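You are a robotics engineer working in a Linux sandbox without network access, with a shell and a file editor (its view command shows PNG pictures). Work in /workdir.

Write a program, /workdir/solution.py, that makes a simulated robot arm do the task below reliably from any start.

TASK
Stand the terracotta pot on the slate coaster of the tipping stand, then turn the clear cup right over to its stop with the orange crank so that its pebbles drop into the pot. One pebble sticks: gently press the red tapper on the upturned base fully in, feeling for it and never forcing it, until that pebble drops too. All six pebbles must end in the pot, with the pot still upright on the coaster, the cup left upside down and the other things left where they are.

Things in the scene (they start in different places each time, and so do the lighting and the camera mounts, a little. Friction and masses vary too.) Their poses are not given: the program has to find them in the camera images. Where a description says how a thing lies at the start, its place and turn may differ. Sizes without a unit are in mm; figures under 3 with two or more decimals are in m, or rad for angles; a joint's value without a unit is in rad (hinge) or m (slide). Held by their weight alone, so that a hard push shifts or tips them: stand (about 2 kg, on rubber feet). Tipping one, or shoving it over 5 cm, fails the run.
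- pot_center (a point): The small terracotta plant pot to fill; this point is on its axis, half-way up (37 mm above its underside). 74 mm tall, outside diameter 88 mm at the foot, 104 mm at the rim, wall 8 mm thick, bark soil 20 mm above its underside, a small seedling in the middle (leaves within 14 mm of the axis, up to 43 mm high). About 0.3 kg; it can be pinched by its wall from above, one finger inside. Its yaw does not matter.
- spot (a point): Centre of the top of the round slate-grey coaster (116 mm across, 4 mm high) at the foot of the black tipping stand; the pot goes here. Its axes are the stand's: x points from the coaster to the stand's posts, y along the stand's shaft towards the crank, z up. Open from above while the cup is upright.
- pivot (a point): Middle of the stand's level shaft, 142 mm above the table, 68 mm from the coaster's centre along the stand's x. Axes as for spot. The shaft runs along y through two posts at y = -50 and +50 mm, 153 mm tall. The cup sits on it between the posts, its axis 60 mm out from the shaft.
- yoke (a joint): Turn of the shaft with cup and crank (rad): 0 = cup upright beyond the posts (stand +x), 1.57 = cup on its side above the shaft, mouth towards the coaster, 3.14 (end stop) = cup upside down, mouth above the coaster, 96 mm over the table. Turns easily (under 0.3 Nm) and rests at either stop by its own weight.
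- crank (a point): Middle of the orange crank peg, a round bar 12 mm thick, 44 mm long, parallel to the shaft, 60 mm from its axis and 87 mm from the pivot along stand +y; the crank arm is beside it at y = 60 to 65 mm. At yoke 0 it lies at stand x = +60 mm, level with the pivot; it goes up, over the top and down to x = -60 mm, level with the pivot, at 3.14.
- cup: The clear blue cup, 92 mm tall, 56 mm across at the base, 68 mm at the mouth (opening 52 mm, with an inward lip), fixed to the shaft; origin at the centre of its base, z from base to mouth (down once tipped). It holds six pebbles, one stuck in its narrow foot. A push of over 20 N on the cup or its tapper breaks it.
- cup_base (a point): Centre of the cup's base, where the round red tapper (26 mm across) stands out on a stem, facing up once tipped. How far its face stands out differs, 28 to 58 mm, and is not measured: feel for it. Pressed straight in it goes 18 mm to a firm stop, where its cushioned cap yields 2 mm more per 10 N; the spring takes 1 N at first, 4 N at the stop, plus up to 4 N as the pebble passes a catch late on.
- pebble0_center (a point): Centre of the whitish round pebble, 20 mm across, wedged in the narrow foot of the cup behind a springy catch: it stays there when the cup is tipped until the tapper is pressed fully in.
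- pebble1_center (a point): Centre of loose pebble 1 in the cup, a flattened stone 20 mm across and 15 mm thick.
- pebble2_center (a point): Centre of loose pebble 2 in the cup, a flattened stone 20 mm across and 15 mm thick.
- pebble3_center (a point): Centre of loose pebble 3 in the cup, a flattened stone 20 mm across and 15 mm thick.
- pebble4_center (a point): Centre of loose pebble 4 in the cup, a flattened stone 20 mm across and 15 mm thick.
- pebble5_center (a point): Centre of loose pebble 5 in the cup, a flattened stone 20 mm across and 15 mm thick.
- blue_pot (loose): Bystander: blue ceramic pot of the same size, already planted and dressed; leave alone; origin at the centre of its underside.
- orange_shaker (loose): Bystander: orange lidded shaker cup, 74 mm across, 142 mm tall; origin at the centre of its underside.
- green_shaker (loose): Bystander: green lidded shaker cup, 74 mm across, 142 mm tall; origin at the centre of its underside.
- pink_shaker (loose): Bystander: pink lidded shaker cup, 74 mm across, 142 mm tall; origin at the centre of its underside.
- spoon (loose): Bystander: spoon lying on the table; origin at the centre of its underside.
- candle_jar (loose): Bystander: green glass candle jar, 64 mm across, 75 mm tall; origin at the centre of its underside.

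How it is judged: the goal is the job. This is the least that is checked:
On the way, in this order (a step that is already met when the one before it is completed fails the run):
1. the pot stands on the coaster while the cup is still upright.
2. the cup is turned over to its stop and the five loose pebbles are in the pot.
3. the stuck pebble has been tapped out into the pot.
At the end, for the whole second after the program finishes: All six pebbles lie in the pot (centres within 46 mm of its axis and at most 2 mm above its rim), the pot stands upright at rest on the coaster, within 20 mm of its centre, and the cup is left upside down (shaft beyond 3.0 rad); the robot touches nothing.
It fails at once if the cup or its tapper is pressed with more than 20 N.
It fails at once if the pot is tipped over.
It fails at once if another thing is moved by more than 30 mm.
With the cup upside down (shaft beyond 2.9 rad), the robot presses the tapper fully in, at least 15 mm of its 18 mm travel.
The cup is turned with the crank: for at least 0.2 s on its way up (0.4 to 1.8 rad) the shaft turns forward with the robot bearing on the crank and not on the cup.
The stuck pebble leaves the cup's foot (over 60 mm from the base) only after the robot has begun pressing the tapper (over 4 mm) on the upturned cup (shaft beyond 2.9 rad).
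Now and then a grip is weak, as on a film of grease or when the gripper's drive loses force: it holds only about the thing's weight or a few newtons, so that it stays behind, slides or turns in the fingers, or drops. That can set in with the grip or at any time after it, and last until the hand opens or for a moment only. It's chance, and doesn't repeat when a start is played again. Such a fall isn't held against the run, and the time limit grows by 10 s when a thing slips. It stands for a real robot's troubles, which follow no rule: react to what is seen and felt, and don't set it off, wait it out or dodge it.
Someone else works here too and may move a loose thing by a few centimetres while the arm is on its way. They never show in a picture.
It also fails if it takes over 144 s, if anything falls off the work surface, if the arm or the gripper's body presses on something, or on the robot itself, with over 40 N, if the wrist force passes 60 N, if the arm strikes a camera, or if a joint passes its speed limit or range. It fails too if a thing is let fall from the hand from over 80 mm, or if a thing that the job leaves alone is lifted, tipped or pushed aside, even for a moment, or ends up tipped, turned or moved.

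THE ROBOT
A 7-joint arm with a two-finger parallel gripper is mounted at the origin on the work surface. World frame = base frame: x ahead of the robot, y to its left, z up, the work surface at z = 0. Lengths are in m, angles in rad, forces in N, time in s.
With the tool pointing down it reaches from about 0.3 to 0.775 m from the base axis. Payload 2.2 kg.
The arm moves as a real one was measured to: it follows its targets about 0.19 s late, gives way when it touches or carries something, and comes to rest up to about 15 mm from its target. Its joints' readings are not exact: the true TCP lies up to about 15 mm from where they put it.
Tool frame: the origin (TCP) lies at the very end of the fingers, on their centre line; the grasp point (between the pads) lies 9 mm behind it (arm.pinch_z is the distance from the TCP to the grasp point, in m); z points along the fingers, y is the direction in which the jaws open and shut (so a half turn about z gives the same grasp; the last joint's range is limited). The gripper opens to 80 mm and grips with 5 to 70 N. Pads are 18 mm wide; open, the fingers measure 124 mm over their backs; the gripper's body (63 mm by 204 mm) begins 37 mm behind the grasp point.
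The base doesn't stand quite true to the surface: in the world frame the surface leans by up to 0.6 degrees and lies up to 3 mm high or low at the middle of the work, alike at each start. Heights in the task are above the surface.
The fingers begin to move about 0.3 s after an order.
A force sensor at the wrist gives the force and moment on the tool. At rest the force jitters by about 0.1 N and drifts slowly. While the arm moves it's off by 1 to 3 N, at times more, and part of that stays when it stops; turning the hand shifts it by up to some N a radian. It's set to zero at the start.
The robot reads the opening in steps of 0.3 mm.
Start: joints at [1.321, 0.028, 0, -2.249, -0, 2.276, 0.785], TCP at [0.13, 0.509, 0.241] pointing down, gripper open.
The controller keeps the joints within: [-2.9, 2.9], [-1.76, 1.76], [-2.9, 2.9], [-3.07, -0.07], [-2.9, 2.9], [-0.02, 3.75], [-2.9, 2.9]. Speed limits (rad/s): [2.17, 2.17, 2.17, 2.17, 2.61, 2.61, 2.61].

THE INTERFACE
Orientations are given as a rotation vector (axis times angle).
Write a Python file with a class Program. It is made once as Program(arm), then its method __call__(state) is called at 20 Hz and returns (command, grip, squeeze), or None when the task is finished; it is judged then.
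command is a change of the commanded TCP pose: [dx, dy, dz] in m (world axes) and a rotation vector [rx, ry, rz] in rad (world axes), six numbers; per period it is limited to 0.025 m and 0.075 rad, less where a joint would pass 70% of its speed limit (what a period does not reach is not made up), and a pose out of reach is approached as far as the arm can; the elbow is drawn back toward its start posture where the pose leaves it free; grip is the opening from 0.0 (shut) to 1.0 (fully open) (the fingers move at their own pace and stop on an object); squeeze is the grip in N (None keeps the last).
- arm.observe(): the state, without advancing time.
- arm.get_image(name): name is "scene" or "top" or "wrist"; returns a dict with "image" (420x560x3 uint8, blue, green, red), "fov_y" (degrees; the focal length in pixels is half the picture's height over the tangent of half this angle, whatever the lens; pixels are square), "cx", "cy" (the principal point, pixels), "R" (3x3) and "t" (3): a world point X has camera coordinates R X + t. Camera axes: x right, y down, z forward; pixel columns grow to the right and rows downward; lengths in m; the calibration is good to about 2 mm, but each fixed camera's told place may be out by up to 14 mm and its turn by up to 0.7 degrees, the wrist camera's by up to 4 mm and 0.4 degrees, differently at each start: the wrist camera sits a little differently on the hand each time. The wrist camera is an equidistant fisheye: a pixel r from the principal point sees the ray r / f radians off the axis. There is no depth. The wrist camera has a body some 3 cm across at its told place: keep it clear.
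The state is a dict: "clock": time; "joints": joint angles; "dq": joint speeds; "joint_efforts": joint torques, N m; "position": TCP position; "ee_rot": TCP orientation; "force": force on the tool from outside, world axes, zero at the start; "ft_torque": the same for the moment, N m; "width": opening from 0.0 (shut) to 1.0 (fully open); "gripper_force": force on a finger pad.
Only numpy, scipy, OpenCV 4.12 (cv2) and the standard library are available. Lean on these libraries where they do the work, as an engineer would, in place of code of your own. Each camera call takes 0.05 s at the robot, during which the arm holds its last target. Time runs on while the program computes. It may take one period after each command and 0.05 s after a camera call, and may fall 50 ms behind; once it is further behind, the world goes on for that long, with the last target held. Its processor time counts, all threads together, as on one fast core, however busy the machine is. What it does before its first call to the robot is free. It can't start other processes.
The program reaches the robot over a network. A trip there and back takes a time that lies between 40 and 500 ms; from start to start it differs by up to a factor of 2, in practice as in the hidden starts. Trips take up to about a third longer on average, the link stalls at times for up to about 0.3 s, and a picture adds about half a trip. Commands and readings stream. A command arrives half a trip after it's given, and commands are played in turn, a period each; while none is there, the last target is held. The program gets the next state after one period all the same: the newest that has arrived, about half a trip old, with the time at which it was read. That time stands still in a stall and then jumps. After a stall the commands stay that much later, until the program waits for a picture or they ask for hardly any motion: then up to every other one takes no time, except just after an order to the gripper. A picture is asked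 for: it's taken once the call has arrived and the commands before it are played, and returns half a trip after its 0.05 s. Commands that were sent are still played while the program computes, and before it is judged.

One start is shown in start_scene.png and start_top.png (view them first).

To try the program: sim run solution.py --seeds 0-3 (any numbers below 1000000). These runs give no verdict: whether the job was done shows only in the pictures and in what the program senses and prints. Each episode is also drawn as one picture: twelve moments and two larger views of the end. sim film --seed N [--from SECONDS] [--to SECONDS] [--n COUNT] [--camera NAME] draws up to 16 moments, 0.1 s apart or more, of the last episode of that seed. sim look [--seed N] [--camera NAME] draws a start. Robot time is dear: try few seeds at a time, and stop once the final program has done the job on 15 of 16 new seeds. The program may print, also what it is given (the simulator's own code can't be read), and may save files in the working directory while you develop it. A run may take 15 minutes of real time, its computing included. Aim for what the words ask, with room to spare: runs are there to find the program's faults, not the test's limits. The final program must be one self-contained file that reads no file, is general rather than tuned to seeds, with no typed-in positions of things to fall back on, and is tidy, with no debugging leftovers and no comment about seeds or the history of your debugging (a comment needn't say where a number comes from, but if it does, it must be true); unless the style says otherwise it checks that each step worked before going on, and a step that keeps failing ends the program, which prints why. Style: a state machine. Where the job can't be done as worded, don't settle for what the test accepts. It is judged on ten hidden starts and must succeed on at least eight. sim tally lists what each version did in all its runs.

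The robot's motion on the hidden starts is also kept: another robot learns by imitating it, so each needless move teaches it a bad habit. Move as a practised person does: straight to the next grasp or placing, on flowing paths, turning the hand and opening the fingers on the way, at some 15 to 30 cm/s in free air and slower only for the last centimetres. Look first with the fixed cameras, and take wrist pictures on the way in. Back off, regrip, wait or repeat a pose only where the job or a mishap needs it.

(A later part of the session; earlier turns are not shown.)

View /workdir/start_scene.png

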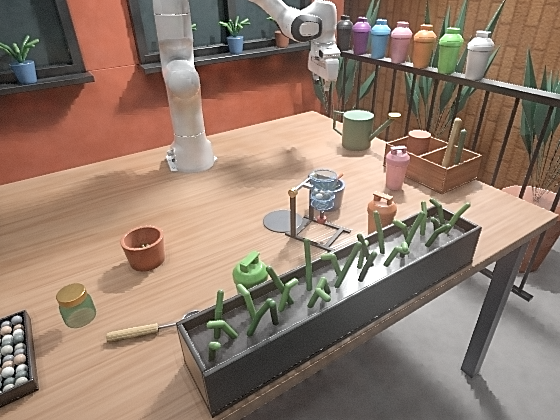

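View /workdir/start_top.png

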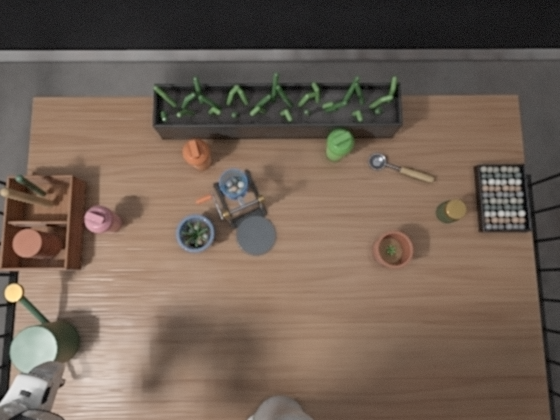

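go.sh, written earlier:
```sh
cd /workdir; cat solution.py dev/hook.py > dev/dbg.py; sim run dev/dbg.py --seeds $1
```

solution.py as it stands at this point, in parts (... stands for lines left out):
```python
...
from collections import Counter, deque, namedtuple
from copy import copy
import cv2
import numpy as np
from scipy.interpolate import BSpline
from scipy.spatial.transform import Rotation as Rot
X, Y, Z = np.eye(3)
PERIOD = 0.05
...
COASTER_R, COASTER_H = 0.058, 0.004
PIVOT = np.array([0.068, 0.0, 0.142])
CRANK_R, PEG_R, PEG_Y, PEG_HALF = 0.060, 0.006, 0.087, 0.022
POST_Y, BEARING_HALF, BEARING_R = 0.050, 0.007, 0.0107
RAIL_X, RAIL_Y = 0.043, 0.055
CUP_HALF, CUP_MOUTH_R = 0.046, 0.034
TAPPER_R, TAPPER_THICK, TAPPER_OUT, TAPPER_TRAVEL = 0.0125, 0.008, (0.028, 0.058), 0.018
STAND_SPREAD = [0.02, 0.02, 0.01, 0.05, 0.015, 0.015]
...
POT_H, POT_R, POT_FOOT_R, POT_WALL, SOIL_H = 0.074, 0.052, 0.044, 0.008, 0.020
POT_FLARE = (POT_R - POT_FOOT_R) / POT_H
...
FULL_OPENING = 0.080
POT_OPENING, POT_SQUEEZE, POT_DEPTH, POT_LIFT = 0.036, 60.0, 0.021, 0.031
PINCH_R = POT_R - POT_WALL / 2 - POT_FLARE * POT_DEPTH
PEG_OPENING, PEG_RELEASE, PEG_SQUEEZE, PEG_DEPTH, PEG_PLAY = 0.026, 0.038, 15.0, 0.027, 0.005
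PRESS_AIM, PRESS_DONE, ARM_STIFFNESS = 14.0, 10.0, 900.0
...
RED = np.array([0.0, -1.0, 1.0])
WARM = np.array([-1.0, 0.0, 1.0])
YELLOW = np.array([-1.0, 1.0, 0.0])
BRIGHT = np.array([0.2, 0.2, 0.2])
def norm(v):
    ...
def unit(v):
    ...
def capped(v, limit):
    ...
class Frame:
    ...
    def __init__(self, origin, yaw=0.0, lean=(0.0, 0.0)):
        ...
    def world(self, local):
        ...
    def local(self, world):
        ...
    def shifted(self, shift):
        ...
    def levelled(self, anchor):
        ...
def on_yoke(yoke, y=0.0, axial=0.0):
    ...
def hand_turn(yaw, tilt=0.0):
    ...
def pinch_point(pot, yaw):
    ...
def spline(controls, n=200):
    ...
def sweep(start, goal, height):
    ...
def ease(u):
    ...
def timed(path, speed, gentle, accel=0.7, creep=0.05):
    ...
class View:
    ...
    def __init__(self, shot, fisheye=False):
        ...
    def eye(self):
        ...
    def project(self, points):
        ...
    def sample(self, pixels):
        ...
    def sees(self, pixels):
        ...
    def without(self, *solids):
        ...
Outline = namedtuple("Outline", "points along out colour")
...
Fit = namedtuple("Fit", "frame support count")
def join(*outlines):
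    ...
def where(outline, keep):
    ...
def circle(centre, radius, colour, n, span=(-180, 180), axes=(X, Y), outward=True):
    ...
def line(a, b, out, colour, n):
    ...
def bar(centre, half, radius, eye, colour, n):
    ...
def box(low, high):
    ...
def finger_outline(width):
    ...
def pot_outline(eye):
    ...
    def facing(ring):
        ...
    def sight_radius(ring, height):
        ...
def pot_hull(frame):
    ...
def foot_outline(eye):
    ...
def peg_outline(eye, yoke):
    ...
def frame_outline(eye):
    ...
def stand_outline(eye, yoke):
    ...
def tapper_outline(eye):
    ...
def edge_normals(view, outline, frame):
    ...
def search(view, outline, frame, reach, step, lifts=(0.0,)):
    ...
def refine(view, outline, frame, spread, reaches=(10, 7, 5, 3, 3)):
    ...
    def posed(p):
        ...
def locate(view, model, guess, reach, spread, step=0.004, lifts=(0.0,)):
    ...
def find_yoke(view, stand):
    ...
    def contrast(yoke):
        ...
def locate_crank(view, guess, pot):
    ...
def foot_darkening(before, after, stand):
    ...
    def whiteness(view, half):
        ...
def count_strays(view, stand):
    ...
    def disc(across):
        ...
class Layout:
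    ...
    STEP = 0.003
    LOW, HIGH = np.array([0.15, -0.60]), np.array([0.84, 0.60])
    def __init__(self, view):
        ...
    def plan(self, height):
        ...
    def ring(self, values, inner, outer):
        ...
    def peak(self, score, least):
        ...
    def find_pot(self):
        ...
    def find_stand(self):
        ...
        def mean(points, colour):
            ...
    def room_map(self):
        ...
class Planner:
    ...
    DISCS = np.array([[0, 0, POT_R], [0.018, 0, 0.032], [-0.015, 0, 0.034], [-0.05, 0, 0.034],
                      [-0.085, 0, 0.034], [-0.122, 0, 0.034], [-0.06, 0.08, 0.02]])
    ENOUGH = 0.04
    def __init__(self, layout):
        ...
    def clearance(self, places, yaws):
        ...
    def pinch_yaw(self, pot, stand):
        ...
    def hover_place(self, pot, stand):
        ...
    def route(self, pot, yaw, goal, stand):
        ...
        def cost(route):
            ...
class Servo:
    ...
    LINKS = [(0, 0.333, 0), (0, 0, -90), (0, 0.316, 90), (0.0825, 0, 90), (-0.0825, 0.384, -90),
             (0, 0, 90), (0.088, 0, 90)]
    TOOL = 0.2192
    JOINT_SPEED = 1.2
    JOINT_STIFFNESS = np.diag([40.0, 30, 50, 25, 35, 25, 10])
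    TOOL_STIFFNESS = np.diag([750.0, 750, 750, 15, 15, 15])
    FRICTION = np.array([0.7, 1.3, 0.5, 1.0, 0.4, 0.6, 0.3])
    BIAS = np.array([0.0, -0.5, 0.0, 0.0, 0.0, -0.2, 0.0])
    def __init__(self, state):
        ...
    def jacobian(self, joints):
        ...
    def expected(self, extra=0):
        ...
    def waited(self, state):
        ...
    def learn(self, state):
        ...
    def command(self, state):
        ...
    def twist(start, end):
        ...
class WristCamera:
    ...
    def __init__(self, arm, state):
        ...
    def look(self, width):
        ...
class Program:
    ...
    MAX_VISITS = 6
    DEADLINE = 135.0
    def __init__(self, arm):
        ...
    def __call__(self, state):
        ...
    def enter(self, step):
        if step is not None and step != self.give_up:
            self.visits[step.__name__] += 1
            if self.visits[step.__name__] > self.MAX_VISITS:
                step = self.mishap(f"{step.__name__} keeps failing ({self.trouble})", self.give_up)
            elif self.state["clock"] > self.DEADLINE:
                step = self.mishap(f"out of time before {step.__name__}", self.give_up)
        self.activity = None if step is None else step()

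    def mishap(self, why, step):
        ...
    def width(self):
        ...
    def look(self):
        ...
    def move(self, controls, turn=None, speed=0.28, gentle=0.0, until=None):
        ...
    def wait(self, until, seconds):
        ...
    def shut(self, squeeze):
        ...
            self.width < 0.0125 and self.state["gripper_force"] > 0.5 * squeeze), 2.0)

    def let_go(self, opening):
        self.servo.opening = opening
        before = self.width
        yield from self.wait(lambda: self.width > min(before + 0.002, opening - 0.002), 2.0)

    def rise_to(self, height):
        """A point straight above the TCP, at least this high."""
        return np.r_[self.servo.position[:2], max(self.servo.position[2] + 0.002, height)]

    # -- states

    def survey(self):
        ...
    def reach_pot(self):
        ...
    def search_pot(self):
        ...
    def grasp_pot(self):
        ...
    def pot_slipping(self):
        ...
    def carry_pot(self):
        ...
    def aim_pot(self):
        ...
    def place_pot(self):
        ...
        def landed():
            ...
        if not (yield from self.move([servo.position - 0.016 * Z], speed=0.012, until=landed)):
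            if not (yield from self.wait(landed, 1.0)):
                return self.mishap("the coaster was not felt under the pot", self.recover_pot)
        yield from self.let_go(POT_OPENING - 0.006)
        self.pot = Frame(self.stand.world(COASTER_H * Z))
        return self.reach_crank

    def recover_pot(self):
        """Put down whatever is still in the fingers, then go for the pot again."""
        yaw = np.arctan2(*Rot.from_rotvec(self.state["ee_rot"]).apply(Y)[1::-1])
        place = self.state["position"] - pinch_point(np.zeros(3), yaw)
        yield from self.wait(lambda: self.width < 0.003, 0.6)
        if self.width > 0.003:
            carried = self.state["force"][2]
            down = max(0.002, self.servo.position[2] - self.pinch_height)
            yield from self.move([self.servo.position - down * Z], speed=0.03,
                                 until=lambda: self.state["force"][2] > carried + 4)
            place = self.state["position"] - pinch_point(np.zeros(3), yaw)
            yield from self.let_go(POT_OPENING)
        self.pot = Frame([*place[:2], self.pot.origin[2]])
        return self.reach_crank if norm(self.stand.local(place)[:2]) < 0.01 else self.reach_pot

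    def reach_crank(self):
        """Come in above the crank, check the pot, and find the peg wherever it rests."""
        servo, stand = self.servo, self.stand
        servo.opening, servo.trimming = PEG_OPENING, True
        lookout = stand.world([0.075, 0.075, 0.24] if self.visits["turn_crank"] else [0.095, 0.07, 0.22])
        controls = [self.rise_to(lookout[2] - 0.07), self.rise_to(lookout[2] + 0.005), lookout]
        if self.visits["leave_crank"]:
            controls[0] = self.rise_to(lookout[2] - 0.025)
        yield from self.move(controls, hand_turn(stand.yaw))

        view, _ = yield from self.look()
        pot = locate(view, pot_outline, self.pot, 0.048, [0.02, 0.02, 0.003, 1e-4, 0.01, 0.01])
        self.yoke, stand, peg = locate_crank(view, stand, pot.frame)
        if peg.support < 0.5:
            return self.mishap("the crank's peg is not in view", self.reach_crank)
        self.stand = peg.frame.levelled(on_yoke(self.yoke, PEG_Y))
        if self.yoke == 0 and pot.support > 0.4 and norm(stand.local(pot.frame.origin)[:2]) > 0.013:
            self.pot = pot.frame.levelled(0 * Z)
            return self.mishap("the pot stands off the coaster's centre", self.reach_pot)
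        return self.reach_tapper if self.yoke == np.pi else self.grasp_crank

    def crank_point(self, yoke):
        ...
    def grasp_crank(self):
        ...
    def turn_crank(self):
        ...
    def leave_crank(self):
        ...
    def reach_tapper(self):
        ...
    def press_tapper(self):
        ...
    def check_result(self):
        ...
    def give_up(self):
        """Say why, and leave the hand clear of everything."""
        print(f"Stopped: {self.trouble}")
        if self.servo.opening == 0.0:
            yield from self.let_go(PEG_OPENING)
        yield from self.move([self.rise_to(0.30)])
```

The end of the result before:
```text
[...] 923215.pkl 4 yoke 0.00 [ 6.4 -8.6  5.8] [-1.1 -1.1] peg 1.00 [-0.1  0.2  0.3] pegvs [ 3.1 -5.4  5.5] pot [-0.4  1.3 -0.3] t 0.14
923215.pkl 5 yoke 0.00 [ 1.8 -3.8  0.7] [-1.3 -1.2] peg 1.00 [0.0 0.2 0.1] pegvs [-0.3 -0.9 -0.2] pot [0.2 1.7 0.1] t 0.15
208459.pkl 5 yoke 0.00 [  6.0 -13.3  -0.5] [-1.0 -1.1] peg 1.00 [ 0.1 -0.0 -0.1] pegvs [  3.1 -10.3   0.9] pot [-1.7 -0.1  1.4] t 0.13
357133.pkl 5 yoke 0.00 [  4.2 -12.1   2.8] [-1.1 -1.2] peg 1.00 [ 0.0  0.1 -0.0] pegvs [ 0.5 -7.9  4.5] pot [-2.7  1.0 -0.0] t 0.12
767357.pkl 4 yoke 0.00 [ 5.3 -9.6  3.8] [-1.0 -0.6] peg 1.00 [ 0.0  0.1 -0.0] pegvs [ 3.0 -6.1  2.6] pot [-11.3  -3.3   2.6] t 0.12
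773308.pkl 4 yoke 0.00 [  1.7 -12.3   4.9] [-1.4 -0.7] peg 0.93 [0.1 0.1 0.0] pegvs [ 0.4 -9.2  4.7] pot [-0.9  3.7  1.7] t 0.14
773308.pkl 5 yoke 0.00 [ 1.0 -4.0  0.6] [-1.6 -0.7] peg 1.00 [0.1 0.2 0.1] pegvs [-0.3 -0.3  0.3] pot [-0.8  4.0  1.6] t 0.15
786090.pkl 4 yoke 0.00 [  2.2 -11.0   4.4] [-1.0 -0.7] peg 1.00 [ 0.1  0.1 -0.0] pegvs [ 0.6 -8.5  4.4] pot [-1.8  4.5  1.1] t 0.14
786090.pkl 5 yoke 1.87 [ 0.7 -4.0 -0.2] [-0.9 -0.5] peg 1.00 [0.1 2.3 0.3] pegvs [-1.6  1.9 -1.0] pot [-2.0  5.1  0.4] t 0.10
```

```bash
cd /workdir && python3 - <<'E'
s=open('solution.py').read()
def rep(a,b):
    global s
    assert s.count(a)==1,a
    s=s.replace(a,b)
a=s.index("    def recover_pot"); b=s.index("    def reach_crank")
s=s[:a]+'''    def recover_pot(self):
        """Put down whatever is still in the fingers, then go for the pot again."""
        yield from self.wait(lambda: self.width < 0.003, 0.6)
        if self.width > 0.003:
            yield from self.put_down()
        yaw = np.arctan2(*Rot.from_rotvec(self.state["ee_rot"]).apply(Y)[1::-1])
        place = self.state["position"] - pinch_point(np.zeros(3), yaw)
        self.pot = Frame([*place[:2], self.pot.origin[2]])
        return self.reach_crank if norm(self.stand.local(place)[:2]) < 0.01 else self.reach_pot

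'''+s[b:]
rep('''    def rise_to(self''','''    def put_down(self):
        """Lower the pot where it is and let go of it."""
        carried = self.state["force"][2]
        down = max(0.002, self.servo.position[2] - self.pinch_height)
        yield from self.move([self.servo.position - down * Z], speed=0.03,
                             until=lambda: self.state["force"][2] > carried + 4)
        yield from self.let_go(POT_OPENING)

    def rise_to(self''')
rep('''        if self.servo.opening == 0.0:
            yield from self.let_go(PEG_OPENING)
        yield from self.move([self.rise_to(0.30)])''','''        if self.servo.opening == 0.0 and self.servo.squeeze == POT_SQUEEZE:
            yield from self.put_down()
        elif self.servo.opening == 0.0:
            yield from self.let_go(PEG_RELEASE)
        yield from self.move([self.rise_to(0.30)])''')
rep("if step is not None and step != self.give_up:","if step not in (None, self.give_up, self.leave_crank):")
rep('''        if self.visits["leave_crank"]:
''','''        if self.visits["grasp_crank"]:
''')
open('solution.py','w').write(s)
E
sed -n '/def reach_crank/,/def crank_point/p' solution.py; python3 -m pyflakes solution.py 2>&1 | head; bash dev/go.sh 200-201
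```

```text
    def reach_crank(self):
        """Come in above the crank, check the pot, and find the peg wherever it rests."""
        servo, stand = self.servo, self.stand
        servo.opening, servo.trimming = PEG_OPENING, True
        lookout = stand.world([0.075, 0.075, 0.24] if self.visits["turn_crank"] else [0.095, 0.07, 0.22])
        controls = [self.rise_to(lookout[2] - 0.07), self.rise_to(lookout[2] + 0.005), lookout]
        if self.visits["grasp_crank"]:
            controls[0] = self.rise_to(lookout[2] - 0.025)
        yield from self.move(controls, hand_turn(stand.yaw))

        view, _ = yield from self.look()
        pot = locate(view, pot_outline, self.pot, 0.048, [0.02, 0.02, 0.003, 1e-4, 0.01, 0.01])
        self.yoke, stand, peg = locate_crank(view, stand, pot.frame)
        if peg.support < 0.5:
            return self.mishap("the crank's peg is not in view", self.reach_crank)
        self.stand = peg.frame.levelled(on_yoke(self.yoke, PEG_Y))
        if self.yoke == 0 and pot.support > 0.4 and norm(stand.local(pot.frame.origin)[:2]) > 0.013:
            self.pot = pot.frame.levelled(0 * Z)
            return self.mishap("the pot stands off the coaster's centre", self.reach_pot)
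        return self.reach_tapper if self.yoke == np.pi else self.grasp_crank

    def crank_point(self, yoke):
seed 200: ran (34.85 s, 0.13 s of it while the program computed)
  peaks (forces smoothed over 0.04 s; joint_speed as a share of its limit): {'wrist_N': 12.53, 'joint_speed': 0.48}
  printed:
    Done: the cup is upside down, its foot is empty and no pebble is seen beside the pot.
    /workdir/data/run_1799219153087.pkl survey@0.0 reach_pot@0.0 grasp_pot@5.0 carry_pot@7.3 aim_pot@9.1 place_pot@10.1 reach_crank@12.9 grasp_crank@15.5 turn_crank@18.1 reach_tapper@23.1 press_tapper@25.8 check_result@30.0 None@31.7
seed 201: ran (32.95 s, 0.17 s of it while the program computed)
  peaks (forces smoothed over 0.04 s; joint_speed as a share of its limit): {'wrist_N': 12.15, 'joint_speed': 0.44}
  printed:
    Done: the cup is upside down, its foot is empty and no pebble is seen beside the pot.
    /workdir/data/run_1799219112259.pkl survey@0.0 reach_pot@0.0 grasp_pot@4.7 carry_pot@6.9 aim_pot@8.9 place_pot@9.9 reach_crank@12.3 grasp_crank@14.8 turn_crank@17.5 reach_tapper@22.4 press_tapper@24.6 check_result@28.6 None@30.2
seed 200 drawn, picture: /workdir/pics/film_20_200.png
seed 201 drawn, picture: /workdir/pics/film_20_201.png
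2 run
```

```bash
cd /workdir && python3 dev/sum.py 2
```

View /workdir/pics/film_20_200.png

View /workdir/data/s.png

```text
== 112259.pkl delay 9.8 T 30.2 q3 -0.39 fing [-0. -0.  3.] 0.91
  potshift [12. -7.  7.] standshift [  6. -11.   8.] placed [-1.  3.  0.] sup 0.97/117 0.99/71 1.00/43 0.98/122 0.92/67 0.95/109 1.00/42 0.95/96 1.00/48
  grasp_pot e [-0.  2.  3.] w 11.3 F [0. 0. 0.] | place_pot e [-3.  1.  3.] w 8.3 F [-1. -0.  0.] | grasp_crank e [-1.  1.  3.] w 5.5 F [-0.  0.  0.] | 
  Fmax grasp_pot [1. 1. 1.] place_pot [2. 1. 4.] reach_crank [1. 1. 2.] grasp_crank [1. 1. 1.] turn_crank [3. 1. 4.] reach_tapper [1. 2. 2.] press_tapper [ 3.  1. 10.] check_result [ 4.  1. 12.] 
  tapper depth [  0.  -0. -22.] out 31.0 turn wmax 2.3 shade ['0.50']
== 153087.pkl delay 12.1 T 31.7 q3 -0.32 fing [1. 0. 3.] 1.00
  potshift [16. 14.  6.] standshift [ 9. 10.  6.] placed [-1.  2. -1.] sup 0.98/145 0.95/74 0.96/47 0.99/109 0.96/69 0.93/110 1.00/42 0.96/97 1.00/48
  grasp_pot e [-1.  0.  4.] w 13.1 F [-0. -0. -0.] | place_pot e [-3.  0.  7.] w 8.8 F [-1. -0. -1.] | grasp_crank e [-1. -1.  2.] w 7.0 F [-0. -0. -0.] | 
  Fmax grasp_pot [1. 1. 1.] place_pot [5. 1. 4.] reach_crank [2. 1. 2.] grasp_crank [1. 1. 1.] turn_crank [3. 1. 5.] reach_tapper [1. 1. 2.] press_tapper [3. 1. 9.] check_result [ 4.  1. 12.] 
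  tapper depth [ -1.   3. -21.] out 50.0 turn wmax 2.8 shade ['0.51']
```

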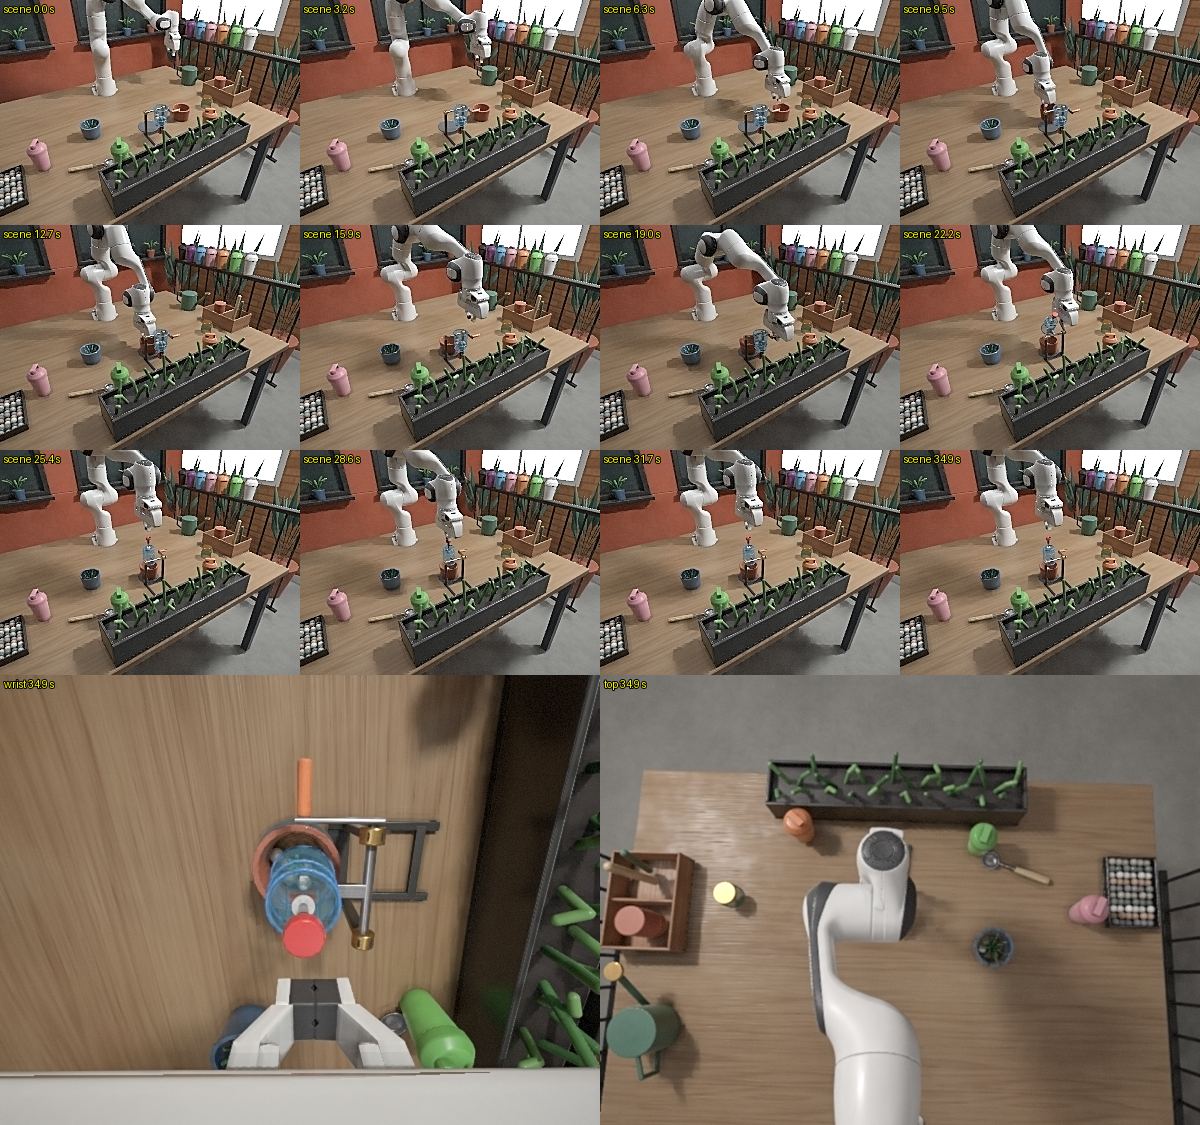

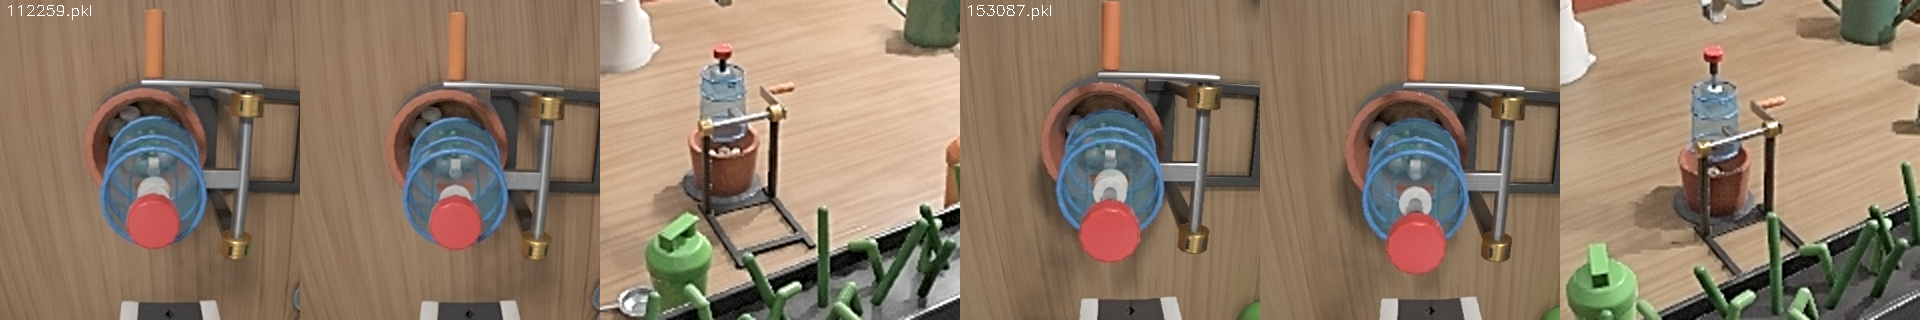

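```bash
cd /workdir && md5sum solution.py && sim run solution.py --seeds 1000-1003; sim film --seed 1000 --from 30 --n 1 --camera scene
```

```text
589622c84f984d4a8ee769b89b7ac789  solution.py
seed 1000: ran (31.84 s, 0.14 s of it while the program computed)
  peaks (forces smoothed over 0.04 s; joint_speed as a share of its limit): {'wrist_N': 12.75, 'joint_speed': 0.44}; upsets: ['pot was moved 30 mm at 4.4 s']
  printed:
    Done: the cup is upside down, its foot is empty and no pebble is seen beside the pot.
seed 1001: ran (33.99 s, 0.14 s of it while the program computed)
  peaks (forces smoothed over 0.04 s; joint_speed as a share of its limit): {'wrist_N': 12.01, 'joint_speed': 0.46}; upsets: ['pot was moved 31 mm at 3.9 s']
  printed:
    Done: the cup is upside down, its foot is empty and no pebble is seen beside the pot.
seed 1002: ran (31.95 s, 0.19 s of it while the program computed)
  peaks (forces smoothed over 0.04 s; joint_speed as a share of its limit): {'wrist_N': 12.65, 'joint_speed': 0.4}
  printed:
    Done: the cup is upside down, its foot is empty and no pebble is seen beside the pot.
seed 1003: ran (30.5 s, 0.14 s of it while the program computed)
  peaks (forces smoothed over 0.04 s; joint_speed as a share of its limit): {'wrist_N': 12.28, 'joint_speed': 0.41}; upsets: ['pot was moved 34 mm at 3.1 s']
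  printed:
    Done: the cup is upside down, its foot is empty and no pebble is seen beside the pot.
seed 1000 drawn, picture: /workdir/pics/film_24_1000.png
seed 1001 drawn, picture: /workdir/pics/film_24_1001.png
seed 1002 drawn, picture: /workdir/pics/film_24_1002.png
seed 1003 drawn, picture: /workdir/pics/film_24_1003.png
4 run
picture: /workdir/pics/part_4_1000.png
```

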